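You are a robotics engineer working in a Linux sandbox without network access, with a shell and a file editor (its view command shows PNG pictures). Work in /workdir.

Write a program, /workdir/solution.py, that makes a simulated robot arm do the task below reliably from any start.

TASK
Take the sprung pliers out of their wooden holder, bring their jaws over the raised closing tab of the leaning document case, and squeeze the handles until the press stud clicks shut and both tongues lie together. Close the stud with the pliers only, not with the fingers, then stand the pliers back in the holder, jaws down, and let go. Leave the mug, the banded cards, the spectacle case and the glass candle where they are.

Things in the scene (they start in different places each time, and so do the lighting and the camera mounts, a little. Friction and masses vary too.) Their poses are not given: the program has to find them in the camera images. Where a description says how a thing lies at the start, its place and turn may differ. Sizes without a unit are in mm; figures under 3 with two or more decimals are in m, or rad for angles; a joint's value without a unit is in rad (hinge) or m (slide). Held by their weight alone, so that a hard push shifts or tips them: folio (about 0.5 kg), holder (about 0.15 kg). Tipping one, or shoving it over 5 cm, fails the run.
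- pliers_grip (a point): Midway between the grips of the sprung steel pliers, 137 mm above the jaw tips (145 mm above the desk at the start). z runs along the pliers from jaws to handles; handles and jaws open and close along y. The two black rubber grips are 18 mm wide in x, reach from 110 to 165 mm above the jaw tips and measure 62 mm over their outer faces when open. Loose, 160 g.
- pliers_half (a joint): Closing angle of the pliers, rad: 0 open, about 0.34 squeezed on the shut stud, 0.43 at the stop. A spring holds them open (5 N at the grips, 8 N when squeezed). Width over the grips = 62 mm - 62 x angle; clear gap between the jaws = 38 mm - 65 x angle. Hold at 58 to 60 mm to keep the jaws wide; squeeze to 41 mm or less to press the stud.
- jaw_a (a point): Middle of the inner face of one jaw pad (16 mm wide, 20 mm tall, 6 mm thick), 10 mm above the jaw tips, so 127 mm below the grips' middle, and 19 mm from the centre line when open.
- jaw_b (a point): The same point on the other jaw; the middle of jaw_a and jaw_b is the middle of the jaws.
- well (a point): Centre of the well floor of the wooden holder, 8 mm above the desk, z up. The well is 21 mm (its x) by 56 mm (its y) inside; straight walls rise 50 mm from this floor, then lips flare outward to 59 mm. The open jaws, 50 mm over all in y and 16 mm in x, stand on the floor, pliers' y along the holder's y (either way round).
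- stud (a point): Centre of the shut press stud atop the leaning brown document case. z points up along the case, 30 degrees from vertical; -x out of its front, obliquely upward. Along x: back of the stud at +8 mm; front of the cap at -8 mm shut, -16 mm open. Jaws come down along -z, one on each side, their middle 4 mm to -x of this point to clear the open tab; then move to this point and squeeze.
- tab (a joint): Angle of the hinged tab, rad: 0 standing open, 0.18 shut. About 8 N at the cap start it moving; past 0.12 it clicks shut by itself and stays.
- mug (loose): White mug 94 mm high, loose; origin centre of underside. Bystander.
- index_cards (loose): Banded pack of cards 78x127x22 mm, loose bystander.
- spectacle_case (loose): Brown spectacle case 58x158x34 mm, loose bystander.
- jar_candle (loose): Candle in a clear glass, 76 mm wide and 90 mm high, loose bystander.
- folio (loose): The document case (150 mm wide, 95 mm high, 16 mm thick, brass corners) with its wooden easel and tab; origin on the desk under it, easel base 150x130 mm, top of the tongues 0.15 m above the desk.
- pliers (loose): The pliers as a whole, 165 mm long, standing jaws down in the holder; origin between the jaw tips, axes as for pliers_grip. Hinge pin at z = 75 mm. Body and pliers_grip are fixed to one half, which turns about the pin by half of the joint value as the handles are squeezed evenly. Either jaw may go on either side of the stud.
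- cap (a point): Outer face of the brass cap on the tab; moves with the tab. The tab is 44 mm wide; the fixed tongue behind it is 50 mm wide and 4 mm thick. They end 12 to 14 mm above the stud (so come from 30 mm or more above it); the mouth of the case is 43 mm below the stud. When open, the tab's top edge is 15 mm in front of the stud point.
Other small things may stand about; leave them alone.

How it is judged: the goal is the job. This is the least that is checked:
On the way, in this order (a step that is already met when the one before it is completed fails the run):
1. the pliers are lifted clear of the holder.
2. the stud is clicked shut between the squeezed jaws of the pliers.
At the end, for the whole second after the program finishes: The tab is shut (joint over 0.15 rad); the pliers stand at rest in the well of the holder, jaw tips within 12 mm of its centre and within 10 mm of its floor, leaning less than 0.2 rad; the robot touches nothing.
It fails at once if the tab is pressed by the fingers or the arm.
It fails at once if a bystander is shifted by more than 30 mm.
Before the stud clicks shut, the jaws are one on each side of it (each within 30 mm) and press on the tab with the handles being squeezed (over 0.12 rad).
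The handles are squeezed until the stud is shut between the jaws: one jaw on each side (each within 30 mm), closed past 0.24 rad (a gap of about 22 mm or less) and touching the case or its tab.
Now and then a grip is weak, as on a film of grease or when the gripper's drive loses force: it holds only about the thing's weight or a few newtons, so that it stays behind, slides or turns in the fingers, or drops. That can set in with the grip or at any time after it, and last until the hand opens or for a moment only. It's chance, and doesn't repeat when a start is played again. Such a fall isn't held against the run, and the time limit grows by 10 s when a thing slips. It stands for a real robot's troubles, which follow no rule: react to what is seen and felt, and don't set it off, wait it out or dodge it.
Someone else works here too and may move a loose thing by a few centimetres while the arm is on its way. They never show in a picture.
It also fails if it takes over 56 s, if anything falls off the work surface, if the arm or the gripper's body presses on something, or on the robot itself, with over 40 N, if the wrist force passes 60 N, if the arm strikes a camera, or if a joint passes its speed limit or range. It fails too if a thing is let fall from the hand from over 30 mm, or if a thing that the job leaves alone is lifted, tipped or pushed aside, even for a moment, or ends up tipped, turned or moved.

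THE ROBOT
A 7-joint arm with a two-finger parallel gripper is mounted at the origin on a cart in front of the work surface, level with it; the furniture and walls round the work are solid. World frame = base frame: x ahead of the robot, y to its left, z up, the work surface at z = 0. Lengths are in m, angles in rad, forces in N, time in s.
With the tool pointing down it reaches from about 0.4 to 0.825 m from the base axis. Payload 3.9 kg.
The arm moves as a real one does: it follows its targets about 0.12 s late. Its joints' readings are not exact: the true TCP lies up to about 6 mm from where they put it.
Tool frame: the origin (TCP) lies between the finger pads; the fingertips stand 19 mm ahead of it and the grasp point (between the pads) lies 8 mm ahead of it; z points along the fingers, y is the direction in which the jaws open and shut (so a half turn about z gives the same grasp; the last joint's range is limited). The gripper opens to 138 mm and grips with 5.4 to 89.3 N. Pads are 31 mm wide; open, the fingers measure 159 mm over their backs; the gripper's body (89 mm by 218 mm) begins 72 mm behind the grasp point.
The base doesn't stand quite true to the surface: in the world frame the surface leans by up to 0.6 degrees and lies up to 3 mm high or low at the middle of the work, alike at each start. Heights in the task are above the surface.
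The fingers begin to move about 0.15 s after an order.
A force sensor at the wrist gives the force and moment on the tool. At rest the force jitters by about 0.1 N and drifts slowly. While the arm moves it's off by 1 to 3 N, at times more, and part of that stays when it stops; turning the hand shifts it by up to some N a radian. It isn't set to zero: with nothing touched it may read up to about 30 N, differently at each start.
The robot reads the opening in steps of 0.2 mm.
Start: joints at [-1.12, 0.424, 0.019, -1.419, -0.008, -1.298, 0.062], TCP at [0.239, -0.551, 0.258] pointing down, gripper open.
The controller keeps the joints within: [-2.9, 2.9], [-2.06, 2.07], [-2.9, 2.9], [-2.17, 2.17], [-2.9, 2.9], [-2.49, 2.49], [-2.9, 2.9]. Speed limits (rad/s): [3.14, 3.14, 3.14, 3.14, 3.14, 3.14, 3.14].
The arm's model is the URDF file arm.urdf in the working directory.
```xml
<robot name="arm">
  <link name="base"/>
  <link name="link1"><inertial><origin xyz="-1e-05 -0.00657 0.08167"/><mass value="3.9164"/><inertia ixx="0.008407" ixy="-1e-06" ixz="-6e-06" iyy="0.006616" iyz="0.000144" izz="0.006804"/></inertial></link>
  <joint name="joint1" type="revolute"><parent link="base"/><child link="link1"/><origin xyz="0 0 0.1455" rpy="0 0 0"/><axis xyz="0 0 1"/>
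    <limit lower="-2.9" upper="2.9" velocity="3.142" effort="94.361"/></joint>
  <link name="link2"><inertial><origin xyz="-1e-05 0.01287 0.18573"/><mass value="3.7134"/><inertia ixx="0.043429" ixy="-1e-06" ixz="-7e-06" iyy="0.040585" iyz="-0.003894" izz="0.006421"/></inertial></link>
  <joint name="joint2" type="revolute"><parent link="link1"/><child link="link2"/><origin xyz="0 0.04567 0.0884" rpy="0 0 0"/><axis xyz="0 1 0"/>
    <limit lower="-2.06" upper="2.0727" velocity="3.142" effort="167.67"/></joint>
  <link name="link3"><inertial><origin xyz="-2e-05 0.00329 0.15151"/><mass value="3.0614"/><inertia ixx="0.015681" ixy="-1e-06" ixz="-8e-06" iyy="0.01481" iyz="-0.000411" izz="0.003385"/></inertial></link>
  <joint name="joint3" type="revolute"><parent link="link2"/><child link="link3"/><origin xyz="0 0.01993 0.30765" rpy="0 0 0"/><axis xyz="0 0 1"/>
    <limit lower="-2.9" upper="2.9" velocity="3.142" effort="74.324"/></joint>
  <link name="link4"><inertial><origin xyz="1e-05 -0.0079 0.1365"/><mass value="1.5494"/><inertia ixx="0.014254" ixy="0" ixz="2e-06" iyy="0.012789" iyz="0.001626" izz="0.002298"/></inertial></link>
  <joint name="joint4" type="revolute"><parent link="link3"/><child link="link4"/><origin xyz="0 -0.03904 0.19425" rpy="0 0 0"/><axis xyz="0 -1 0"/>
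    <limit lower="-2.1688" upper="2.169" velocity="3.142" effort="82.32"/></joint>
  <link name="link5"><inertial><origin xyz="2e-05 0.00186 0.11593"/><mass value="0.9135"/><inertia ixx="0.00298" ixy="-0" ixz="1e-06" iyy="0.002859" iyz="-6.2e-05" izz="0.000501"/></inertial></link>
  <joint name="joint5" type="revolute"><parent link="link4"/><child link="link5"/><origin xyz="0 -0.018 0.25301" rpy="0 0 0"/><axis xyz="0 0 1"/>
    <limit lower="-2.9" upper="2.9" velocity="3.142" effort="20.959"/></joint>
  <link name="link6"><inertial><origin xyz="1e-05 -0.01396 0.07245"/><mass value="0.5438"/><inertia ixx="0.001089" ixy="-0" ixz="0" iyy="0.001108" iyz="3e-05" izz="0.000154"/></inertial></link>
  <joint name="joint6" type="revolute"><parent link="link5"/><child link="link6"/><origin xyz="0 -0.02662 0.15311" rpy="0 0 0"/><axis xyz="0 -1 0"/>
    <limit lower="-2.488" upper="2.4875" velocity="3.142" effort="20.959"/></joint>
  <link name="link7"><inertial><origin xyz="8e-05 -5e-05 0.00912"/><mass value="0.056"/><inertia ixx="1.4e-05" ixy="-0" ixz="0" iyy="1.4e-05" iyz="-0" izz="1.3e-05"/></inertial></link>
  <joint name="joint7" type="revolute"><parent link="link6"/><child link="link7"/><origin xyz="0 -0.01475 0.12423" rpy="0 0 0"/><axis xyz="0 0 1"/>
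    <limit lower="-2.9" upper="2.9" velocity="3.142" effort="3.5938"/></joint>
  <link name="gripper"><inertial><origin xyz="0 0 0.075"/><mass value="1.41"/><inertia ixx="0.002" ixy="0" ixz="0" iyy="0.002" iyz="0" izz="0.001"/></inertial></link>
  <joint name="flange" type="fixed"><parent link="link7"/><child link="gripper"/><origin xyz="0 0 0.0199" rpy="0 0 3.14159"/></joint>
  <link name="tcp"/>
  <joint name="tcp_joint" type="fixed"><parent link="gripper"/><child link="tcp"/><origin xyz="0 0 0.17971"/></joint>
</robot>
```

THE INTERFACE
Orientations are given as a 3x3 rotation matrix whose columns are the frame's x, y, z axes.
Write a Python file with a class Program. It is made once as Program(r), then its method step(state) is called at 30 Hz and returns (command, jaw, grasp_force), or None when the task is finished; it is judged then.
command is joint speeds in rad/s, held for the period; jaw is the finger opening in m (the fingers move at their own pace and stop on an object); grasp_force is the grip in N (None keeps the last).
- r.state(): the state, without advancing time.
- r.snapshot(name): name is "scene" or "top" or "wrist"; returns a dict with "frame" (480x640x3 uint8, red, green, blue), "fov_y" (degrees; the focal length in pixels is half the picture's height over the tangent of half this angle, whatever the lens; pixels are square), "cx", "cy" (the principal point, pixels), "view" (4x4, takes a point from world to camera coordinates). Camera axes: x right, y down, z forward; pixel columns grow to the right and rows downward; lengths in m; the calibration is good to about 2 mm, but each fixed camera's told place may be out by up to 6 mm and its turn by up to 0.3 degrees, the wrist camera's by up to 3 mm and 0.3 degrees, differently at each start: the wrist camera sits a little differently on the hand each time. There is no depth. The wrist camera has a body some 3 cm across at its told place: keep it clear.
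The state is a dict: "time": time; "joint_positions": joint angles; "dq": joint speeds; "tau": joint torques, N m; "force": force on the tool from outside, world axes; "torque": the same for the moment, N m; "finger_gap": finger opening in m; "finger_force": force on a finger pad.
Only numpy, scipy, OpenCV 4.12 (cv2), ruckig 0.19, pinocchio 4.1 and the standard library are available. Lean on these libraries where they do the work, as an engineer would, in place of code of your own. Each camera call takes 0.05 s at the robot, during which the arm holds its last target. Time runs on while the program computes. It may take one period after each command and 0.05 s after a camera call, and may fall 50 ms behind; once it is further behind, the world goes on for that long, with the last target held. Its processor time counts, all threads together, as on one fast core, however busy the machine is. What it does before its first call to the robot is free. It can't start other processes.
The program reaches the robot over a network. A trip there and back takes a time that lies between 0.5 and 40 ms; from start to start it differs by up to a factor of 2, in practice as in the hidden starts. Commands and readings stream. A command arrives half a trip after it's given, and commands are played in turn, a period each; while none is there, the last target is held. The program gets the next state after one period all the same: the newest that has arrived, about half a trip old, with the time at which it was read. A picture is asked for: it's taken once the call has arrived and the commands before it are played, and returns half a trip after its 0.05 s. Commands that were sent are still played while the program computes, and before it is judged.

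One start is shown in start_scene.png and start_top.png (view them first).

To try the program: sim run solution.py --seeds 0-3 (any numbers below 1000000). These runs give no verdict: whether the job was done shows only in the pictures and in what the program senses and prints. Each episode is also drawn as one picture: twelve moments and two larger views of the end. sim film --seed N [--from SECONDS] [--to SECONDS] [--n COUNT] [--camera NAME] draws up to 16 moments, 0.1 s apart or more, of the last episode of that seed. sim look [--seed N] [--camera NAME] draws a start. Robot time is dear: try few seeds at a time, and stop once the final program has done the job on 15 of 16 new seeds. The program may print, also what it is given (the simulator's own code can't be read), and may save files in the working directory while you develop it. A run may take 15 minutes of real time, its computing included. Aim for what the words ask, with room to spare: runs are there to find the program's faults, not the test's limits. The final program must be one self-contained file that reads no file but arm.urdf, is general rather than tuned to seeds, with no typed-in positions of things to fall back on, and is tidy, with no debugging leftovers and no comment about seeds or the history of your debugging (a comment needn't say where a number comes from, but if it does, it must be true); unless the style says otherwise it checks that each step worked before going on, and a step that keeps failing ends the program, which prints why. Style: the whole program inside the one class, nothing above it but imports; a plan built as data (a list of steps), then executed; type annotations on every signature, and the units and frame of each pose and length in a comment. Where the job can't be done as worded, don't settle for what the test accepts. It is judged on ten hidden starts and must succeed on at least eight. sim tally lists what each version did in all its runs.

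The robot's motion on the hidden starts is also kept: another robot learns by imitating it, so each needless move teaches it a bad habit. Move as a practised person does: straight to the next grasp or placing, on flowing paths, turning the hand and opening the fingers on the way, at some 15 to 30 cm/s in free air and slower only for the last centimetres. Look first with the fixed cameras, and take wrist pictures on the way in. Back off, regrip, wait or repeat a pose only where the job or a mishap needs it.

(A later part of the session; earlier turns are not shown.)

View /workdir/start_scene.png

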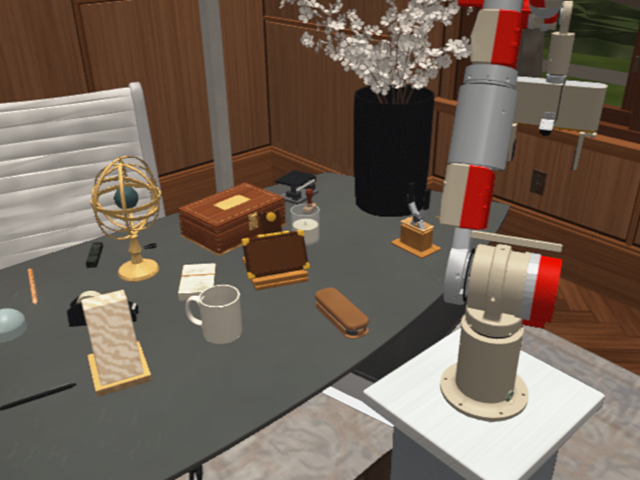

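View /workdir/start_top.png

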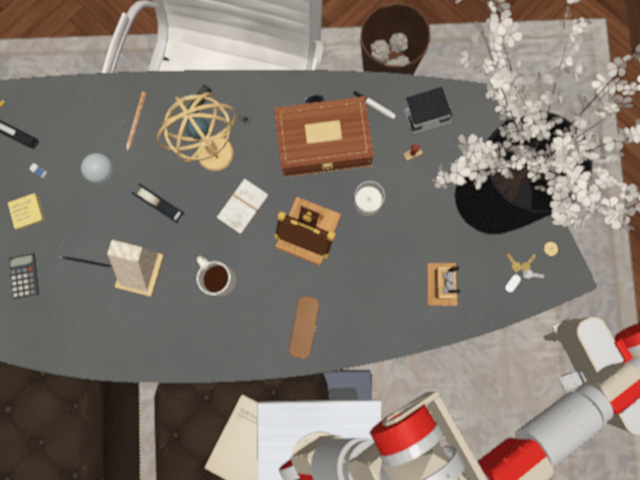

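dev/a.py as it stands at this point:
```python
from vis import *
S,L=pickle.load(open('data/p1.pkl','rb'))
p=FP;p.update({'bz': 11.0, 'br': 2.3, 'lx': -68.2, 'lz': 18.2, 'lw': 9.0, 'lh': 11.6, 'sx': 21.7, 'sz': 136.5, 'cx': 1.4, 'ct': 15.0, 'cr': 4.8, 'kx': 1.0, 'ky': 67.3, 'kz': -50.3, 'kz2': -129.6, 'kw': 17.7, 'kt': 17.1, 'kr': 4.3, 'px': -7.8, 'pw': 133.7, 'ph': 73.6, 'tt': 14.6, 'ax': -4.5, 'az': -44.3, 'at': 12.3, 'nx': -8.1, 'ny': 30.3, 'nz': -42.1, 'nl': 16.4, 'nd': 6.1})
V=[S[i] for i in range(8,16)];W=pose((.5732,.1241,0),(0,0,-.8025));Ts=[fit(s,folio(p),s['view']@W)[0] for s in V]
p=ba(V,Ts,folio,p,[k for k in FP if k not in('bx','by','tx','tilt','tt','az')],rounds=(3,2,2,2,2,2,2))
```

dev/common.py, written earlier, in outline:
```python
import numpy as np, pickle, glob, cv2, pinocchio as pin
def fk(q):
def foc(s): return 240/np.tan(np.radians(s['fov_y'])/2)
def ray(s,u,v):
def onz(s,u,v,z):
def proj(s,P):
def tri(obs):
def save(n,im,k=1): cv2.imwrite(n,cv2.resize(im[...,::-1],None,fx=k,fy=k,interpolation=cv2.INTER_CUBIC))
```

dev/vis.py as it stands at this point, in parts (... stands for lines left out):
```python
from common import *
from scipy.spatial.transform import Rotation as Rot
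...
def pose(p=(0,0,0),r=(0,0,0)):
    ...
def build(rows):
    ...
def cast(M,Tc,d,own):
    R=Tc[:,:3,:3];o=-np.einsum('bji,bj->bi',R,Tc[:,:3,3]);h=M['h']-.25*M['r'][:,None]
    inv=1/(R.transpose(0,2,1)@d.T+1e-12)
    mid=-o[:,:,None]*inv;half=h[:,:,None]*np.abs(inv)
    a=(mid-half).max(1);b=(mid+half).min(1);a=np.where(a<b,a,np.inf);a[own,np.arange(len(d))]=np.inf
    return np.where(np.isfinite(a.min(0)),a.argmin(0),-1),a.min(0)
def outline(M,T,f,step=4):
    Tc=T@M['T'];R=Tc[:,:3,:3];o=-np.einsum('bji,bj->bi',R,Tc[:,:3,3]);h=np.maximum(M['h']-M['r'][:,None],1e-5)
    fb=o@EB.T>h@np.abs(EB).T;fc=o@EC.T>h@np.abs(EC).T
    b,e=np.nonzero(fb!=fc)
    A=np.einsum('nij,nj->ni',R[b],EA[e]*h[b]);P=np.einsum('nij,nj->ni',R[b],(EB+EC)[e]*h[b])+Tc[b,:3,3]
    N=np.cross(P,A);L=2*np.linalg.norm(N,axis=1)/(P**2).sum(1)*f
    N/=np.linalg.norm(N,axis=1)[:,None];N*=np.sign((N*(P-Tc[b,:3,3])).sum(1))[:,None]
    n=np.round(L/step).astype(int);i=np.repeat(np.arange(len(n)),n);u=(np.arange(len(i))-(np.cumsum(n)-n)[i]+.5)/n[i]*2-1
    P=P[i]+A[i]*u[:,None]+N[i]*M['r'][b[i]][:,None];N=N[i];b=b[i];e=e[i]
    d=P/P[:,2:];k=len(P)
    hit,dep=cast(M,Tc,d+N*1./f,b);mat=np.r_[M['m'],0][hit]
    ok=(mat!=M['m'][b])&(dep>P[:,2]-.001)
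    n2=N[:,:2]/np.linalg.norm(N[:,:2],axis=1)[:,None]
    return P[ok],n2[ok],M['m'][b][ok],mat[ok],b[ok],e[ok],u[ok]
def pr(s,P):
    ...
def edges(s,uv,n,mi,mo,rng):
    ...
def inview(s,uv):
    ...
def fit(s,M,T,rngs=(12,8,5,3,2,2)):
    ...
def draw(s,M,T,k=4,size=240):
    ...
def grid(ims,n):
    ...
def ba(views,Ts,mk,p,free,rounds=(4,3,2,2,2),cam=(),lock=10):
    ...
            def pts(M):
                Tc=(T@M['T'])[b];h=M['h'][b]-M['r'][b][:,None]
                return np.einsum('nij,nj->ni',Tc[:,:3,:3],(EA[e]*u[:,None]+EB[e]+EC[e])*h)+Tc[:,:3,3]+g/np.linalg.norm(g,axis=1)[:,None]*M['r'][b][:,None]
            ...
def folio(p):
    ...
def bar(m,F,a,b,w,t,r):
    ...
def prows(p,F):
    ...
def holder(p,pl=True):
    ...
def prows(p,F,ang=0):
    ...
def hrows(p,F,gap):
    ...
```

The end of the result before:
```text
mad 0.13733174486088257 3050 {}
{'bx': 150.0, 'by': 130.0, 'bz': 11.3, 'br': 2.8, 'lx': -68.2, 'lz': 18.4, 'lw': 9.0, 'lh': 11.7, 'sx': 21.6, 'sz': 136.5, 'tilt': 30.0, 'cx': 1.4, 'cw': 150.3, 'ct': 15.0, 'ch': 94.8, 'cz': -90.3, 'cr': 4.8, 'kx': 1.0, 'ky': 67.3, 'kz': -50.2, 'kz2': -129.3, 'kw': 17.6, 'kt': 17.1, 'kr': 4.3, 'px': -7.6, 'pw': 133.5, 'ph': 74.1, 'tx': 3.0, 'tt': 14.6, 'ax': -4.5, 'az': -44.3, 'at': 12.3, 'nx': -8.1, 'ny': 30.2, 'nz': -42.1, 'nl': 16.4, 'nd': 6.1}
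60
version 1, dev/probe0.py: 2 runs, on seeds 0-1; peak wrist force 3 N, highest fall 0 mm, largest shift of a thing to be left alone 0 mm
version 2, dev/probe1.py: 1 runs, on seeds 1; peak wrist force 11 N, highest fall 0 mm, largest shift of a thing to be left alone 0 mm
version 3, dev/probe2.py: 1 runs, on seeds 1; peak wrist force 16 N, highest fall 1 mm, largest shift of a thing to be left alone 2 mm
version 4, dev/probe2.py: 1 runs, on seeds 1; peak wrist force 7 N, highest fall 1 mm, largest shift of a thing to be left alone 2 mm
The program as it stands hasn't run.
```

```bash
cd /workdir; cat > solution.py <<'E'
from collections import Counter, deque
from collections.abc import Callable, Generator, Iterable
from typing import Any, NamedTuple

import cv2
import numpy as np
import pinocchio as pin
import ruckig


class Program:
    """Shuts the press stud of the document case with the pliers and puts the pliers back.

    Things are found by fitting box models to the edges in the pictures. The hand moves in
    overlapping straight strokes, so corners and corrections blend into one path. The plan is a
    list of steps; a step that fails raises Mishap, and the plan is built anew from what is known.

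    Units: m, rad, N, s, unless a comment says otherwise. A pose is a 4x4 matrix. Frames:
      world   the robot's base
      tool    the TCP; z along the fingers, y the closing direction
      pliers  midway between the grips; z from jaws to handles, y the closing direction
      holder  on the desk under the middle of the well; z up, y along the well
      case    on the desk under the middle of the easel; z up, -x out of its front
      stud    centre of the shut stud; z up along the case, -x out of its front
    """

    class Mishap(Exception):
        """A step found that it did not work."""

    class Body(NamedTuple):
        """A thing made of rounded boxes."""
        material: np.ndarray  # index into COLOURS
        pose: np.ndarray  # each box in the thing's frame, m
        half: np.ndarray  # half sizes along each box's axes, m
        radius: np.ndarray  # rounding of the edges, m

    class Shot(NamedTuple):
        """A picture and its camera."""
        image: np.ndarray  # colours mixed by MIX
        focal: float  # pixels
        centre: np.ndarray  # principal point, pixels
        view: np.ndarray  # world to camera, m
        tool: np.ndarray  # tool in the world, m (of use for wrist pictures only)

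    class Stroke(NamedTuple):
        """A straight move of the tool."""
        twist: np.ndarray  # shift (m) and rotation vector (rad), world axes
        profile: ruckig.Trajectory  # share done over time
        start: float  # s, on the motion clock

    class Step(NamedTuple):
        name: str
        action: Callable[[], Generator]

    PERIOD = 1 / 30  # s
    LAG = 0.15  # s from a command to the arm following it
    TRIES = 4  # failures of one step that end the program
    START = (-1.12, 0.424, 0.019, -1.419, -0.008, -1.298, 0.062)  # joint targets at the start, rad
    MOVING = [0, 1, 3, 4, 5, 6]  # joint 3 stays put, which keeps the elbow up
    JOINT_SPEED = 2.0  # rad/s
    FAST, MEDIUM, SLOW = 0.28, 0.15, 0.06  # tool speeds, m/s

    OPEN, HOLD, SQUEEZE = 0.095, 0.059, 0.034  # finger openings, m
    GRIP = 30.0  # N
    GRASP_POINT = 0.008  # m along the tool's z
    TIPS, JAWS, PIN = 0.137, 0.127, 0.062  # m along the pliers' -z
    FLOOR = 0.008  # well floor, m along the holder's z
    CARRY = 0.19  # height of the jaw tips that clears the case, m in the world
    BODY_ROW = 354  # the gripper's body hides the wrist picture below this row

    COLOURS = {"desk": (120, 120, 112), "wood": (210, 150, 85), "wall": (150, 98, 55),
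               "lip": (245, 205, 135), "leather": (92, 56, 36), "brass": (225, 182, 85),
               "rubber": (62, 56, 52), "steel": (185, 178, 175), "pin": (95, 98, 102),
               "finger": (150, 142, 120)}  # red, green, blue
    MIX = np.array([[0.23, 0.23, 0.23], [0.71, 0, -0.71], [0.41, -0.82, 0.41]], np.float32)  # plays shading down
    PALETTE = np.array(list(COLOURS.values()), np.float32) @ MIX.T

    # How far a thing may lie from a guess: x, y, z (m), then turns about them (rad), in its own frame.
    ON_DESK = (0.03, 0.03, 0.004, 0.012, 0.012, 0.2)
    IN_WELL = (0.01, 0.01, 0.002, 0.05, 0.08, 0.05)
    IN_HAND = (0.01, 0.001, 0.02, 0.03, 0.3, 0.01)
    ON_MOUNT = (0.003, 0.003, 0.002, 0.001, 0.001, 0.001)
    SEEN = 0.55  # share of a thing's outline that must lie on edges in the picture

    def __init__(self, r: Any) -> None:
        cv2.setNumThreads(1)
        self.arm = pin.buildModelFromUrdf("arm.urdf")
        self.arm_data = self.arm.createData()
        self.tcp = self.arm.getFrameId("tcp")
        self.stud = self.pose((0.0212, 0, 0.1367), (0, np.pi / 6, 0))  # stud in the case frame, m
        self.standing = self.pose((0, 0, self.FLOOR + self.TIPS))  # pliers in the holder frame, m
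        self.square_grip = self.pose((0, 0, self.GRASP_POINT), (np.pi, 0, 0))  # pliers in the tool frame, m
        self.half_turn = self.pose(turn=(0, 0, np.pi))

        self.robot = r
        self.state = r.state()
        self.forces = deque([self.state["force"]], maxlen=12)  # latest wrist forces, N, world axes
        self.q = np.array(self.START)  # commanded joints, rad
        self.base = self.goal = self.forward(self.q)  # tool in the world before and after the strokes, m
        self.strokes: list[Program.Stroke] = []
        self.clock, self.rate = 0.0, 1.0  # motion clock, s, and how fast it runs
        self.jaw = self.OPEN  # commanded finger opening, m

        self.told_mount = np.eye(4)  # wrist camera in the tool frame as told, m
        self.mount_error = np.eye(4)  # where the tool frame appears through that mount, m
        self.holder = self.case = self.pliers = np.eye(4)  # in the world, m; set by survey
        self.held = self.square_grip  # pliers in the tool frame while in the hand, m
        self.place = "unknown"  # of the pliers: unknown, holder, hand or lost
        self.shut = False
        self.task = self.execute()

    def step(self, state: dict) -> tuple[np.ndarray, float, float] | None:
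        self.state = state
        self.forces.append(state["force"])
        try:
            next(self.task)
        except StopIteration:
            return None
        speeds = (self.inverse(self.advance(), self.q, 3) - self.q) / self.PERIOD
        speeds /= max(1.0, np.abs(speeds).max() / self.JOINT_SPEED)
        self.q = self.q + speeds * self.PERIOD
        return speeds, self.jaw, self.GRIP

    # ---------------------------------------------------------------- the plan

    def make_plan(self) -> list[Step]:
        """The steps that are left, given where the pliers are and whether the stud is shut."""
        survey = [self.Step("find the holder and the case", self.survey)]
        close = [self.Step("grasp the pliers", self.grasp),
                 self.Step("lift the pliers", self.lift),
                 self.Step("bring the jaws over the tab", self.straddle),
                 self.Step("squeeze the stud shut", self.squeeze)]
        put_back = [self.Step("stand the pliers in the holder", self.stand),
                    self.Step("let go", self.let_go)]
        find = [self.Step("find the pliers", self.find_pliers)]
        first = {"unknown": survey, "holder": [], "hand": put_back, "lost": find}[self.place]
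        return first + ([] if self.shut else close + put_back)

    def execute(self) -> Generator:
        plan, failures = self.make_plan(), Counter()
        while plan:
            step = plan.pop(0)
            try:
                yield from step.action()
            except self.Mishap as why:
                failures[step.name] += 1
                print(f"{self.state['time']:.1f} s: could not {step.name}: {why}")
                yield from self.halt()
                if failures[step.name] >= self.TRIES:
                    print(f"Giving up: '{step.name}' failed {self.TRIES} times.")
                    return
                plan = self.make_plan()
        print(f"{self.state['time']:.1f} s: the stud is shut and the pliers stand in the holder.")

    def survey(self) -> Generator:
        """Finds the holder and the case from above."""
        wrist = self.robot.snapshot("wrist")
        self.told_mount = np.linalg.inv(wrist["view"] @ self.forward(self.robot.state()["joint_positions"]))
        top = self.look("top")
        loaded = self.join(self.holder_body(), self.moved(self.pliers_body(), self.standing))
        self.holder = self.scan(top, loaded, np.pi, "holder")
        self.case = self.scan(top, self.case_body(), 2 * np.pi, "case")
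        self.pliers, self.place = self.holder @ self.standing, "holder"
        yield

    def grasp(self) -> Generator:
        """Comes down on the grips, looking on the way in, and takes hold with the jaws still wide."""
        self.jaw = self.OPEN
        options = [self.pliers @ flip @ np.linalg.inv(self.square_grip) for flip in (np.eye(4), self.half_turn)]
        options.sort(key=self.effort_via)
        self.pliers = options[0] @ self.square_grip

        def above(height: float) -> np.ndarray:  # tool in the world, height in m along the pliers' z
            return self.pliers @ self.pose((0, 0, height)) @ np.linalg.inv(self.square_grip)

        yield from self.travel(above(0.085), self.FAST, lead=0.25)
        yield from self.travel(above(0.055), self.MEDIUM, lead=0.25)
        for _ in range(self.TRIES):
            before = above(0)
            shot = self.look("wrist")
            shot = self.calibrate(shot)
            yield from self.see_standing(shot)
            if self.distance(before, above(0)) < 0.015:
                break
            yield from self.travel(above(0.055), self.MEDIUM)
        yield from self.travel(above(0), self.MEDIUM / 1.5, lead=0.05, limit=12.0)
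        yield from self.close_to(self.HOLD, 0.2)
        yield from self.wait(0.4, until=lambda: self.state["finger_gap"] < self.HOLD + 0.001)
        if self.state["finger_force"] < 1.5:
            self.jaw = self.OPEN
            raise self.Mishap("nothing is between the fingers")
        self.held, self.place = self.square_grip, "hand"

    def lift(self) -> Generator:
        """Draws the pliers straight up; the next stroke may begin once they are clear of the lips."""
        rise = self.CARRY - self.FLOOR
        self.launch(self.holder @ self.pose((0, 0, rise)) @ np.linalg.inv(self.holder) @ self.goal, self.FAST)
        yield from self.wait(3.0, until=lambda: self.tips(self.forward(self.q))[2] > 0.085)

    def straddle(self) -> Generator:
        """Carries the pliers to the case and lowers one jaw on each side of the open tab."""
        aim = self.choose_aim(self.q)[0]

        def over(height: float) -> np.ndarray:  # tool in the world, height in m along the stud's z
            return self.case @ self.stud @ self.pose((-0.004, 0, height)) @ aim @ np.linalg.inv(self.held)

        yield from self.travel(over(0.075), self.FAST, lead=0.25)
        yield from self.travel(over(0.04), self.MEDIUM, lead=0.15)
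        for _ in range(self.TRIES):
            before = over(0) @ self.held @ self.pose((0, 0, -self.JAWS))
            was_held = self.held
            shot = self.look("wrist")
            self.case = yield from self.see_on_desk(shot, self.case_body(), self.case, "case")
            yield from self.see_held(shot, self.moved(self.case_body(), self.case))
            if self.slid():
                raise self.Mishap("the pliers have slipped in the fingers")
            error = self.distance(before @ self.pose((0, 0, self.JAWS)) @ np.linalg.inv(was_held), over(0))
            if error < 0.006:
                break
            yield from self.travel(over(0.04 if error > 0.02 else 0.033), self.MEDIUM)
        yield from self.travel(over(0), self.SLOW, lead=0.1, limit=5.0)
        yield from self.travel(self.case @ self.stud @ aim @ np.linalg.inv(self.held), self.SLOW, lead=0.1)

    def squeeze(self) -> Generator:
        """Squeezes until the jaws stop on the shut stud, then opens them and draws them off."""
        yield from self.close_to(self.SQUEEZE, 0.4)
        yield from self.wait(0.8, until=lambda: self.state["finger_force"] > 0.8 * self.GRIP
                             and self.state["finger_gap"] < 0.044)
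        yield from self.wait(0.1)
        gap, force = self.state["finger_gap"], self.state["finger_force"]
        self.jaw = self.HOLD
        yield from self.wait(0.6, until=lambda: self.state["finger_gap"] > 0.052)
        self.shut = 0.037 < gap < 0.044 and force > 0.5 * self.GRIP
        stud = self.case @ self.stud
        yield from self.travel(stud @ self.pose((0, 0, 0.075)) @ np.linalg.inv(stud) @ self.goal,
                               self.MEDIUM, lead=0.25)
        if not self.shut:
            raise self.Mishap(f"the fingers stopped at {gap * 1000:.0f} mm with {force:.0f} N")

    def stand(self) -> Generator:
        """Carries the pliers to the holder and lowers them to the floor of the well."""
        flips = (np.eye(4), self.half_turn)
        flip = min(flips, key=lambda f: self.effort(self.q, self.holder @ self.standing @ f @ np.linalg.inv(self.held))[0])

        def over(height: float) -> np.ndarray:  # tool in the world, jaw tips this many m above the floor
            return self.holder @ self.pose((0, 0, height)) @ self.standing @ flip @ np.linalg.inv(self.held)

        yield from self.travel(over(self.CARRY - self.FLOOR), self.FAST, lead=0.45)
        yield from self.travel(over(0.085), self.FAST, lead=0.15)
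        for _ in range(self.TRIES):
            before = over(0)
            shot = self.look("wrist")
            self.holder = yield from self.see_on_desk(shot, self.holder_body(), self.holder, "holder")
            yield from self.see_held(shot, self.moved(self.holder_body(), self.holder))
            if self.distance(before, over(0)) < 0.006:
                break
            yield from self.travel(over(0.08), self.MEDIUM)
        yield from self.travel(over(0.03), self.MEDIUM / 1.5, lead=0.2, limit=6.0)
        yield from self.travel(over(0.0005), self.SLOW)
        self.pliers = self.holder @ self.standing @ flip

    def let_go(self) -> Generator:
        """Opens the hand, lifts it off the grips and checks that the pliers stand in the well."""
        self.jaw, self.place = self.OPEN, "holder"
        yield from self.wait(0.6, until=lambda: self.state["finger_gap"] > 0.07)
        yield from self.travel(self.pose((0, 0, 0.06)) @ self.goal, self.MEDIUM)
        yield from self.see_standing(self.look("wrist"))

    def find_pliers(self) -> Generator:
        self.jaw = self.OPEN
        yield from self.wait(0.5)
        self.look("top")
        self.look("scene")
        yield from self.see_standing(self.look("wrist"))
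        self.place = "holder"

    # ---------------------------------------------------------------- choosing poses

    def choose_aim(self, q: np.ndarray) -> tuple[np.ndarray, float]:
        """The pliers in the stud frame (m) when squeezing, and the effort of getting there from joints q.

        Either jaw may go in front; the pliers lean sideways only as far as the arm's reach needs.
        """
        best = (np.eye(4), np.inf)
        for lean in (0.0, 0.12, -0.12, 0.24, -0.24, 0.36, -0.36):
            for turn in (np.pi / 2, -np.pi / 2):
                aim = self.pose(turn=(lean, 0, 0)) @ self.pose((0, 0, self.JAWS), (0, 0, turn))
                tool = self.case @ self.stud @ self.pose((0, 0, 0.075)) @ aim @ np.linalg.inv(self.square_grip)
                best = min(best, (aim, self.effort(q, tool)[0]), key=lambda option: option[1])
            if np.isfinite(best[1]):
                break
        return best

    def effort(self, q: np.ndarray, tool: np.ndarray) -> tuple[float, np.ndarray]:
        """Joint travel (rad; infinite if out of reach) and end joints for a stroke from q to a tool pose in the world."""
        start, end = self.forward(q), q
        twist = self.twist(start, tool)
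        for share in np.linspace(0.2, 1, 5):
            end = self.inverse(self.displaced(start, twist * share), end, 4)
        fine = np.abs(self.twist(self.forward(end), tool)).max() < 1e-3 and end[3] < -0.45
        return (float(np.linalg.norm(end - q)) if fine else np.inf), end

    def effort_via(self, tool: np.ndarray) -> float:
        """Joint travel (rad) to a grasp at this tool pose in the world, on to the stud and back."""
        there, q = self.effort(self.q, tool)
        return there + 2 * self.choose_aim(q)[1]

    def tips(self, tool: np.ndarray) -> np.ndarray:
        """The jaw tips in the world (m) for a tool pose in the world."""
        return (tool @ self.held)[:3] @ (0, 0, -self.TIPS, 1)

    def slid(self) -> bool:
        """Whether the pliers have moved too far in the fingers to be used as they are."""
        twist = self.twist(self.square_grip, self.held)
        return np.linalg.norm(twist[:3]) > 0.012 or np.linalg.norm(twist[3:]) > 0.25

    # ---------------------------------------------------------------- moving

    def launch(self, goal: np.ndarray, speed: float) -> float:
        """Adds a stroke to a tool pose in the world (m) at a top speed (m/s); gives its end on the motion clock."""
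        twist = self.twist(self.goal, goal)
        length = max(np.linalg.norm(twist[:3]), 0.2 * np.linalg.norm(twist[3:]), 1e-4)  # m; 1 rad counts as 0.2 m
        limits = ruckig.InputParameter(1)
        limits.target_position = [1.0]
        limits.max_velocity, limits.max_acceleration, limits.max_jerk = [speed / length], [0.9 / length], [8 / length]
        profile = ruckig.Trajectory(1)
        ruckig.Ruckig(1).calculate(limits, profile)
        self.strokes.append(self.Stroke(twist, profile, self.clock))
        self.goal = goal
        return max(stroke.start + stroke.profile.duration for stroke in self.strokes)

    def advance(self) -> np.ndarray:
        """Runs the strokes on by one period and gives the tool's target in the world, m."""
        self.clock += self.rate * self.PERIOD
        while self.strokes and self.clock >= self.strokes[0].start + self.strokes[0].profile.duration:
            self.base = self.displaced(self.base, self.strokes.pop(0).twist)
        target = self.base
        for twist, profile, start in self.strokes:
            target = self.displaced(target, twist * profile.at_time(min(self.clock - start, profile.duration))[0][0])
        return target

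    def travel(self, goal: np.ndarray, speed: float, lead: float = 0.0, limit: float = 20.0) -> Generator:
        """Moves to a tool pose in the world (m) and returns lead s early, so that what follows blends in.

        Fails if the wrist force changes by more than limit N.
        """
        end, rest = self.launch(goal, speed), np.median(self.forces, axis=0)
        while self.clock < end - lead:
            yield from self.tick()
            if np.linalg.norm(np.median(list(self.forces)[-3:], axis=0) - rest) > limit:
                raise self.Mishap("something is in the way")

    def halt(self) -> Generator:
        """Brakes along the path and drops what is left of it."""
        while self.strokes and self.rate > 0:
            self.rate = max(0.0, self.rate - 0.2)
            yield
        self.strokes, self.rate = [], 1.0
        self.base = self.goal = self.forward(self.q)

    def close_to(self, gap: float, seconds: float) -> Generator:
        """Brings the fingers' opening to gap m at an even pace."""
        for self.jaw in np.linspace(self.jaw, gap, round(seconds / self.PERIOD) + 1)[1:]:
            yield from self.tick()

    def wait(self, seconds: float, until: Callable[[], bool] = bool) -> Generator:
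        for _ in range(round(seconds / self.PERIOD)):
            if until():
                return
            yield from self.tick()

    def tick(self) -> Generator:
        """Lets one period pass, and notices if the pliers leave the hand."""
        yield
        if self.place == "hand" and self.state["finger_force"] < 0.5:
            self.place = "lost"
            raise self.Mishap("the pliers have left the hand")

    def forward(self, q: np.ndarray) -> np.ndarray:
        """The tool in the world (m) at joints q."""
        pin.framesForwardKinematics(self.arm, self.arm_data, np.asarray(q))
        return self.arm_data.oMf[self.tcp].homogeneous.copy()

    def inverse(self, tool: np.ndarray, q: np.ndarray, rounds: int) -> np.ndarray:
        """Joints near q that bring the tool to a pose in the world (m), by damped least squares."""
        q = q.copy()
        for _ in range(rounds):
            error = self.twist(self.forward(q), tool)
            jac = pin.computeFrameJacobian(self.arm, self.arm_data, q, self.tcp, pin.LOCAL_WORLD_ALIGNED)[:, self.MOVING]
            q[self.MOVING] += np.linalg.solve(jac.T @ jac + 3e-4 * np.eye(6), jac.T @ error)
            q = np.clip(q, self.arm.lowerPositionLimit + 0.08, self.arm.upperPositionLimit - 0.08)
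        return q

    # ---------------------------------------------------------------- seeing the things

    def look(self, camera: str) -> Shot:
        raw = self.robot.snapshot(camera)
        frame, view = raw["frame"], np.array(raw["view"])
        focal = frame.shape[0] / 2 / np.tan(np.radians(raw["fov_y"]) / 2)
        tool = np.linalg.inv(self.told_mount @ view)
        if camera == "wrist":
            frame, view = frame[:self.BODY_ROW], view @ tool @ self.mount_error @ np.linalg.inv(tool)
        return self.Shot(cv2.transform(frame.astype(np.float32), self.MIX), focal,
                         np.array([raw["cx"], raw["cy"]]), view, tool)

    def calibrate(self, shot: Shot) -> Shot:
        """Corrects the wrist camera's mount by where it sees the fingers, and this picture with it."""
        tool, score = self.fit(shot, self.finger_body(), shot.tool, self.ON_MOUNT)
        if score < 0.4:
            return shot
        self.mount_error = self.mount_error @ np.linalg.inv(shot.tool) @ tool
        return shot._replace(view=shot.view @ tool @ np.linalg.inv(shot.tool))

    def hand_body(self, shot: Shot) -> Body:
        """The fingers and what they hold, in the world."""
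        fingers = self.moved(self.finger_body(), shot.tool)
        if self.place != "hand":
            return fingers
        return self.join(fingers, self.moved(self.pliers_body(self.state["finger_gap"]), shot.tool @ self.held))

    def scan(self, shot: Shot, body: Body, period: float, name: str) -> np.ndarray:
        """Finds a thing anywhere on the desk in the top picture; it looks alike every period rad. World pose, m."""
        yaws = np.arange(0, period, np.pi / 12)
        middle = self.pose((0.6, 0, 0))  # of the arm's reach, m in the world
        best, score = middle, 0.0
        for rough in self.match(shot, body, [middle @ self.pose(turn=(0, 0, yaw)) for yaw in yaws], 0.5, 3):
            near = [rough @ self.pose(turn=(0, 0, yaw)) for yaw in np.arange(-2, 3) * np.pi / 24]
            guess = self.match(shot, body, near, 0.03, 1)[0]
            best, score = max((best, score), self.fit(shot, body, guess, self.ON_DESK, reach=4), key=lambda f: f[1])
        if score < self.SEEN:
            raise self.Mishap(f"the {name} is not in sight")
        return best

    def see_on_desk(self, shot: Shot, body: Body, guess: np.ndarray, name: str, rider: Body | None = None) -> Generator:
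        """Gives the world pose (m) of the holder or the case near a guess, searching wider if it was moved.

        The rider, in the same frame as the body, is something that stands in it.
        """
        guess = self.pose((*guess[:2, 3], 0), (0, 0, np.arctan2(guess[1, 0], guess[0, 0])))
        hand = self.hand_body(shot)
        body = body if rider is None else self.join(body, rider)
        found, score = self.fit(shot, body, guess, self.ON_DESK, hand)
        yield
        if score < 0.7:
            near = [guess @ self.pose(turn=(0, 0, yaw)) for yaw in np.arange(-4, 5) * 0.15]
            for other in self.match(shot, body, near, 0.09, 2):
                yield
                found, score = max((found, score), self.fit(shot, body, other, self.ON_DESK, hand), key=lambda f: f[1])
        if score < self.SEEN:
            raise self.Mishap(f"the {name} is not in sight")
        return found

    def see_standing(self, shot: Shot) -> Generator:
        """Updates the world poses of the holder and of the pliers that stand in it."""
        inside = np.linalg.inv(self.holder) @ self.pliers
        upright = self.standing @ (np.eye(4) if inside[0, 0] > 0 else self.half_turn)
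        self.holder = yield from self.see_on_desk(shot, self.holder_body(), self.holder, "holder",
                                                  self.moved(self.pliers_body(), upright))
        foot = self.pose((0, 0, self.TIPS))
        guesses = [self.holder @ upright @ np.linalg.inv(foot) @ self.pose(turn=(0, lean, 0)) @ foot
                   for lean in (0, 0.05, -0.05, 0.1, -0.1)]
        around = self.join(self.hand_body(shot), self.moved(self.holder_body(), self.holder))
        pliers, score = yield from self.best_fit(shot, self.pliers_body(), guesses, self.IN_WELL, around)
        if score < self.SEEN:
            self.place = "lost"
            raise self.Mishap("the pliers are not in the holder")
        self.pliers = pliers

    def see_held(self, shot: Shot, behind: Body) -> Generator:
        """Updates the pliers' pose in the tool frame; behind is what lies under them, in the world."""
        slips = sorted(((slide, turn) for slide in (0, 0.01, 0.02, 0.03) for turn in np.arange(-3, 4) * 0.15),
                       key=lambda slip: slip[0] * 15 + abs(slip[1]))
        guesses = [shot.tool @ self.held @ self.pose(turn=(0, turn, 0)) @ self.pose((0, 0, -slide))
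                   for slide, turn in slips]
        around = self.join(self.moved(self.finger_body(), shot.tool), behind)
        body = self.pliers_body(self.state["finger_gap"])
        pliers, score = yield from self.best_fit(shot, body, guesses, self.IN_HAND, around)
        if score < 0.4:
            raise self.Mishap("the pliers cannot be made out in the hand")
        self.held = np.linalg.inv(shot.tool) @ pliers

    # ---------------------------------------------------------------- fitting models to pictures

    def best_fit(self, shot: Shot, body: Body, guesses: list[np.ndarray], spread: tuple, around: Body) -> Generator:
        """Gives the best world pose (m) and its score from several guesses, stopping at a good one."""
        best = (guesses[0], 0.0)
        for guess in guesses:
            best = max(best, self.fit(shot, body, guess, spread, around, reach=8), key=lambda f: f[1])
            yield
            if best[1] > 0.65:
                break
        return best

    def fit(self, shot: Shot, body: Body, guess: np.ndarray, spread: tuple, around: Body | None = None,
            reach: float = 14) -> tuple[np.ndarray, float]:
        """Pulls a thing's outline onto edges up to reach pixels off; gives its world pose (m) and the share that fits.

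        around holds other things, in the world, that may hide it or lie behind it.
        """
        change, score = np.zeros(6), 0.0  # from the guess, in its frame: m and rad
        stiffness = np.diag(1 / np.square(spread))
        for span in np.geomspace(reach, 2, 5):
            seen = shot.view @ guess @ self.pose(change[:3], change[3:])
            boxes = self.moved(body, seen)
            if around is not None:
                boxes = self.join(boxes, self.moved(around, shot.view))
            points, normals, contrast = self.outline(shot, boxes, len(body.radius))
            if len(points) < 25:
                return guess, 0.0
            offsets, found = self.edge_offsets(shot, self.project(shot, points), normals, contrast, span)
            pull = np.c_[normals, -(normals * points[:, :2]).sum(1) / points[:, 2]] * shot.focal / points[:, 2:]
            axes = (shot.view @ guess)[:3, :3]
            jac = np.c_[pull @ axes, np.cross(points - seen[:3, 3], pull) @ axes][found]
            offsets, delta = offsets[found], np.zeros(6)
            for scale in (span, span / 2, span / 4, span / 4):
                weighted = jac.T / (1 + ((offsets - jac @ delta) / scale) ** 2) / span
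                delta = np.linalg.solve(weighted @ jac + stiffness, weighted @ offsets - stiffness @ change)
            change += delta
            score = np.count_nonzero(np.abs(offsets - jac @ delta) < 1.2) / len(points)
        return guess @ self.pose(change[:3], change[3:]), score

    def outline(self, shot: Shot, boxes: Body, count: int) -> tuple[np.ndarray, np.ndarray, np.ndarray]:
        """Visible points (camera frame, m) on the outlines of the first count boxes (camera frame).

        Also gives their outward normals in the picture and the change of colour expected across them.
        """
        along = np.repeat(np.eye(3), 4, axis=0)  # the twelve edges of a box and the two faces at each
        face_a = np.roll(along, 1, axis=1) * np.tile([1, 1, -1, -1], 3)[:, None]
        face_b = np.roll(along, 2, axis=1) * np.tile([1, -1, 1, -1], 3)[:, None]
        axes, centres = boxes.pose[:, :3, :3], boxes.pose[:, :3, 3]
        eye = -np.einsum("bji,bj->bi", axes, centres)
        core = np.maximum(boxes.half - boxes.radius[:, None], 1e-5)
        facing_a, facing_b = (eye @ face.T > core @ np.abs(face).T for face in (face_a, face_b))
        box, edge = np.nonzero((facing_a != facing_b)[:count])
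        arm = np.einsum("nij,nj->ni", axes[box], (face_a + face_b)[edge] * core[box])
        half = np.einsum("nij,nj->ni", axes[box], along[edge] * core[box])
        middle = centres[box] + arm
        out = np.cross(middle, half)
        size = np.linalg.norm(out, axis=1)
        out *= (np.sign((out * arm).sum(1)) / size)[:, None]
        spacing = 2 if shot.view[2, 3] > 1 else 4  # pixels; closer for a camera far off
        samples = np.round(2 * size / (middle ** 2).sum(1) * shot.focal / spacing).astype(int)
        i = np.repeat(np.arange(len(box)), samples)
        share = (np.arange(len(i)) - (np.cumsum(samples) - samples)[i] + 0.5) / samples[i] * 2 - 1
        box, out = box[i], out[i]
        points = middle[i] + half[i] * share[:, None] + out * boxes.radius[box, None]
        pixels = self.project(shot, points)
        keep = (points[:, 2] > 0.05) & ((pixels > 3) & (pixels < np.array(shot.image.shape[1::-1]) - 4)).all(1)
        points, box, out = points[keep], box[keep], out[keep]

        rays = points / points[:, 2:] + out / shot.focal  # one pixel outside the outline
        slope = 1 / (axes.transpose(0, 2, 1) @ rays.T + 1e-12)
        mid, extent = -eye[:, :, None] * slope, (boxes.half - boxes.radius[:, None] / 4)[:, :, None] * np.abs(slope)
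        enter, leave = (mid - extent).max(1), (mid + extent).min(1)
        depth = np.where((enter < leave) & (leave > 0), enter, np.inf)
        depth[box, np.arange(len(box))] = np.inf
        nearest = depth.min(0)
        inner, outer = boxes.material[box], np.where(np.isfinite(nearest), boxes.material[depth.argmin(0)], 0)
        keep = (inner != outer) & (nearest > points[:, 2] - 0.001)
        normals = out[keep, :2] / np.linalg.norm(out[keep, :2], axis=1, keepdims=True)
        return points[keep], normals, self.PALETTE[inner[keep]] - self.PALETTE[outer[keep]]

    @staticmethod
    def edge_offsets(shot: Shot, pixels: np.ndarray, normals: np.ndarray, contrast: np.ndarray,
                     span: float) -> tuple[np.ndarray, np.ndarray]:
        """Pixels along each normal to an edge of the expected colours within span, and whether there is one."""
        steps = np.arange(-round(2 * span) - 3, round(2 * span) + 4) / 2
        line = (pixels[:, None] + normals[:, None] * steps[:, None]).astype(np.float32)
        colours = cv2.remap(shot.image, line, None, cv2.INTER_LINEAR, borderMode=cv2.BORDER_REPLICATE)
        unit = contrast / np.linalg.norm(contrast, axis=1, keepdims=True)
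        strength = ((colours[:, :-4] - colours[:, 4:]) @ unit[:, :, None])[..., 0]
        left, here, right, steps = strength[:, :-2], strength[:, 1:-1], strength[:, 2:], steps[3:-3]
        merit = np.minimum(here, 40) * ((here >= left) & (here > right)) * (1 - 0.6 * (steps / span) ** 2)
        best = np.arange(len(pixels)), merit.argmax(1)
        fraction = (left - right)[best] / (2 * (left - 2 * here + right)[best] - 1e-6)
        return steps[best[1]] + 0.5 * np.clip(fraction, -1, 1), (here[best] > 7) & (merit[best] > 0)

    def match(self, shot: Shot, body: Body, guesses: list[np.ndarray], radius: float, count: int) -> list[np.ndarray]:
        """Slides drawings of a thing at each guess up to radius m over the desk; gives the count best world poses (m)."""
        anchor = guesses[0] @ (*body.pose[:, :3, 3].mean(0), 1)  # middle of the thing in the world, m
        per_metre = shot.focal / (shot.view @ anchor)[2]
        shrink = max(2, round(0.004 * per_metre))
        margin = round(radius * per_metre / shrink)
        border = margin + 60
        small = cv2.resize(shot.image, None, fx=1 / shrink, fy=1 / shrink, interpolation=cv2.INTER_AREA)
        small = cv2.copyMakeBorder(small, *[border] * 4, cv2.BORDER_CONSTANT, value=self.PALETTE[0].tolist())
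        signs = np.array(np.meshgrid(*[(-1, 1)] * 3)).reshape(3, 8).T
        hits = []
        for guess in guesses:
            boxes = self.moved(body, shot.view @ guess)
            corners = (signs * boxes.half[:, None]) @ boxes.pose[:, :3, :3].transpose(0, 2, 1) + boxes.pose[:, None, :3, 3]
            pixels = (self.project(shot, corners) + 0.5) / shrink - 0.5 + border
            low, high = np.floor(pixels.min((0, 1))).astype(int) - 3, np.ceil(pixels.max((0, 1))).astype(int) + 4
            drawing = np.full((*(high - low)[::-1], 3), self.PALETTE[0], np.float32)
            for box, material in zip(pixels - low, boxes.material):
                hull = cv2.convexHull(np.round(box * 16).astype(np.int32))
                cv2.fillConvexPoly(drawing, hull, self.PALETTE[material].tolist(), cv2.LINE_8, 4)
            start = np.maximum(low - margin, 0)
            window = small[start[1]:max(0, high[1] + margin), start[0]:max(0, high[0] + margin)]
            if window.shape[0] < drawing.shape[0] or window.shape[1] < drawing.shape[1]:
                continue
            likeness = cv2.matchTemplate(window, drawing, cv2.TM_CCOEFF)
            likeness /= np.sum(np.square(drawing - drawing.mean((0, 1)))) + np.maximum(likeness, 0) * 0
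            likeness = cv2.matchTemplate(window, drawing, cv2.TM_CCOEFF_NORMED)
            middle = guess @ (*body.pose[:, :3, 3].mean(0), 1)
            for _ in range(count):
                _, value, _, spot = cv2.minMaxLoc(likeness)
                cv2.circle(likeness, spot, round(0.05 * per_metre / shrink), -1, -1)
                pixel = self.project(shot, (shot.view @ middle)[:3]) + (start + spot - low) * shrink
                hits.append((value, self.pose(self.on_plane(shot, pixel, middle[2]) - middle[:3]) @ guess))
        best: list[np.ndarray] = []
        for _, hit in sorted(hits, key=lambda h: -h[0]):
            if len(best) < count and all(self.distance(hit, other) > 0.03 for other in best):
                best.append(hit)
        return best

    @staticmethod
    def project(shot: Shot, points: np.ndarray) -> np.ndarray:
        """Pixels of points in the camera frame, m."""
        return points[..., :2] / points[..., 2:] * shot.focal + shot.centre

    @staticmethod
    def on_plane(shot: Shot, pixel: np.ndarray, height: float) -> np.ndarray:
        """The world point (m) seen at a pixel that lies height m above the desk."""
        camera = np.linalg.inv(shot.view)
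        ray = camera[:3, :3] @ (*(pixel - shot.centre) / shot.focal, 1)
        return camera[:3, 3] + ray * (height - camera[2, 3]) / ray[2]

    # ---------------------------------------------------------------- models
    # Each row: material, a frame in the thing's own (m), and in that frame centre, size and rounding (mm).
    # Rows run from the desk upward, which is the order in which they are drawn.

    def holder_body(self) -> Body:
        own = np.eye(4)
        return self.boxes([("wood", own, (0, 0, 4), (75, 110, 8), 3.5),
                           ("wall", own, (0, 0, 33), (41.5, 75.6, 50), 1),
                           ("lip", own, (0, 0, 67.3), (41.8, 76.6, 3), 1)])

    def case_body(self, tab_open: float = 0.18) -> Body:
        """The easel and the case, with the tab standing tab_open rad off the tongue."""
        own, stud = np.eye(4), self.stud
        tab = stud @ self.pose((-0.004, 0, -0.0443), (0, -tab_open, 0))
        return self.boxes([("wood", own, (0, 0, 5.6), (150, 130, 11.2), 2.8),
                           ("wood", own, (-68.2, 0, 18.4), (9, 130, 11.7), 2.5),
                           ("leather", stud, (1.9, 0, -90.3), (15, 150, 95), 4.8),
                           ("leather", stud, (-7.1, 0, -90.3), (2, 133.5, 74), 0.5),
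                           *[("brass", stud, (1.5, y, z), (17.1, 17.6, 17.6), 4.3)
                             for y in (-67.3, 67.3) for z in (-129.3, -50.2)],
                           *[("brass", stud, (-7.6, y, -42.1), (6.1, 16.4, 6.1), 2) for y in (-30.2, 30.2)],
                           ("leather", stud, (3.5, 0, -15.2), (4, 50, 59.6), 1.5),
                           ("leather", tab, (0, 0, 28.3), (4, 44, 56.6), 1.5)])

    def pliers_body(self, width: float = 0.062) -> Body:
        """The pliers held to width m over the grips."""
        angle = max(0.0, 0.062 - width) / self.PIN
        hinge = self.pose((0, 0, -self.PIN))
        bars = [("steel", (-22, -75), (-22, -55), 16, 6, 1),  # ends (y, z) from the pin, width, thickness, rounding; mm
                ("steel", (-21.8, -58), (-20.1, -27), 13.8, 6.1, 1),
                ("steel", (-20.3, -31.3), (-7.4, -7.7), 14.2, 8.5, 1),
                ("steel", (9.4, 10), (26.1, 35.6), 13.8, 8.4, 1),
                ("rubber", (25.7, 35), (27.3, 90), 18, 9, 3.1)]
        rows = [("pin", hinge @ self.pose(turn=(k * np.pi / 4, 0, 0)), (0, 0, 0), (18, 19, 7.9), 0.2) for k in range(4)]
        for material, start, end, wide, thick, rounding in bars:
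            run, middle = np.subtract(end, start), np.add(end, start) / 2000
            bar = self.pose(turn=(angle / 2, 0, 0)) @ self.pose((0, *middle), (np.arctan2(-run[0], run[1]), 0, 0))
            rows += [(material, hinge @ side @ bar, (0, 0, 0), (wide, thick, np.hypot(*run)), rounding)
                     for side in (np.eye(4), self.half_turn)]
        return self.boxes(rows)

    def finger_body(self) -> Body:
        """The fingers as they stand now, in the tool frame."""
        sides = [side @ self.pose((0, self.state["finger_gap"] / 2, 0)) for side in (np.eye(4), self.half_turn)]
        return self.boxes([row for side in sides for row in (("rubber", side, (0, 1.5, -5), (28.9, 3, 49), 0.5),
                                                             ("finger", side, (0, 6.9, -22.5), (31, 7.8, 83), 0.5))])

    def boxes(self, rows: Iterable[tuple]) -> Body:
        materials, frames, centres, sizes, roundings = zip(*rows)
        return self.Body(np.array([list(self.COLOURS).index(material) for material in materials]),
                         np.array([frame @ self.pose(np.divide(centre, 1000)) for frame, centre in zip(frames, centres)]),
                         np.divide(sizes, 2000), np.divide(roundings, 1000))

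    @staticmethod
    def moved(body: Body, pose: np.ndarray) -> Body:
        """A thing in the frame in which its pose (m) is given."""
        return body._replace(pose=pose @ body.pose)

    def join(self, first: Body, second: Body) -> Body:
        return self.Body(*map(np.concatenate, zip(first, second)))

    # ---------------------------------------------------------------- poses

    @staticmethod
    def pose(shift: Iterable[float] = (0, 0, 0), turn: Iterable[float] = (0, 0, 0)) -> np.ndarray:
        """A pose from a shift (m) and a rotation vector (rad)."""
        return pin.SE3(pin.exp3(np.array(turn, float)), np.array(shift, float)).homogeneous

    @staticmethod
    def twist(start: np.ndarray, end: np.ndarray) -> np.ndarray:
        """Shift (m) and rotation vector (rad) from one pose to another, in the axes of their common frame."""
        return np.concatenate([end[:3, 3] - start[:3, 3], pin.log3(end[:3, :3] @ start[:3, :3].T)])

    @staticmethod
    def displaced(start: np.ndarray, twist: np.ndarray) -> np.ndarray:
        """A pose shifted (m) and turned in place (rad) by a twist."""
        return pin.SE3(pin.exp3(twist[3:]) @ start[:3, :3], start[:3, 3] + twist[:3]).homogeneous

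    @staticmethod
    def distance(first: np.ndarray, second: np.ndarray) -> float:
        """Between the origins of two poses in one frame, m."""
        return float(np.linalg.norm(first[:3, 3] - second[:3, 3]))
E
python3 - <<'E'
s=open('/workdir/solution.py').read()
s=s.replace("""            likeness = cv2.matchTemplate(window, drawing, cv2.TM_CCOEFF)
            likeness /= np.sum(np.square(drawing - drawing.mean((0, 1)))) + np.maximum(likeness, 0) * 0
""","")
open('/workdir/solution.py','w').write(s)
E
cat > dev/off.py <<'E'
import sys,time; sys.path.insert(0,'/workdir')
from common import *
from solution import Program
class R:
    raw={}
    st={'time':0,'force':np.zeros(3),'finger_gap':.095,'finger_force':0,'joint_positions':np.array(Program.START)}
    def state(s): return s.st
    def snapshot(s,n): return s.raw[n]
def overlay(p,shot,body,T,around=None,im=None,k=2):
    b=p.moved(body,shot.view@T)
    if around is not None:b=p.join(b,p.moved(around,shot.view))
    if im is None: im=cv2.resize(np.clip(shot.image@np.linalg.inv(p.MIX).T,0,255).astype(np.uint8),None,fx=k,fy=k,interpolation=cv2.INTER_CUBIC)
    P=p.outline(shot,b,len(body.radius))[0]
    for u in (p.project(shot,P)+.5)*k-.5: cv2.circle(im,tuple(np.round(u).astype(int).tolist()),1,(0,255,255),-1)
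    return im
def grid(ims,n):
    ims=ims+[ims[0]*0]*(-len(ims)%n);return np.vstack([np.hstack(ims[i:i+n]) for i in range(0,len(ims),n)])
E
cat > dev/t_top.py <<'E'
from off import *
d=pickle.load(open(sorted(glob.glob('data/p0_*'))[0],'rb'));r=R();ims=[]
for i in range(3,63):
    r.raw={'wrist':d['wrist'],'top':{**d['top'],'frame':cv2.imread(f'data/look/{i}.png')[...,::-1].copy()}}
    p=Program(r);sc=[];f=p.fit
    def g(*a,**k):
        o=f(*a,**k);sc.append(round(o[1],2));return o
    p.fit=g;t=time.process_time()
    try: list(p.survey())
    except p.Mishap as e: print(i,e,sc);continue
    t=time.process_time()-t;t2=time.process_time()
    o=[p.pliers@fl@np.linalg.inv(p.square_grip) for fl in (np.eye(4),p.half_turn)];e=[p.effort_via(x) for x in o];t2=time.process_time()-t2
    q=p.effort(p.q,o[np.argmin(e)])[1];aim,_=p.choose_aim(q);T=p.case@p.stud@p.pose((0,0,.075))@aim@np.linalg.inv(p.square_grip)
    y=lambda T:round(np.degrees(np.arctan2(T[1,0],T[0,0])))
    print(i,f'{t:.2f} {t2:.3f}',np.array(sc),p.holder[:2,3].round(2),y(p.holder),p.case[:2,3].round(2),y(p.case),np.round(e,1),q[6].round(1),'lean',aim[1,2].round(2),p.effort(q,T)[1].round(1),(T@[0,0,-.324,1])[:3].round(2))
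E
python3 dev/t_top.py
```

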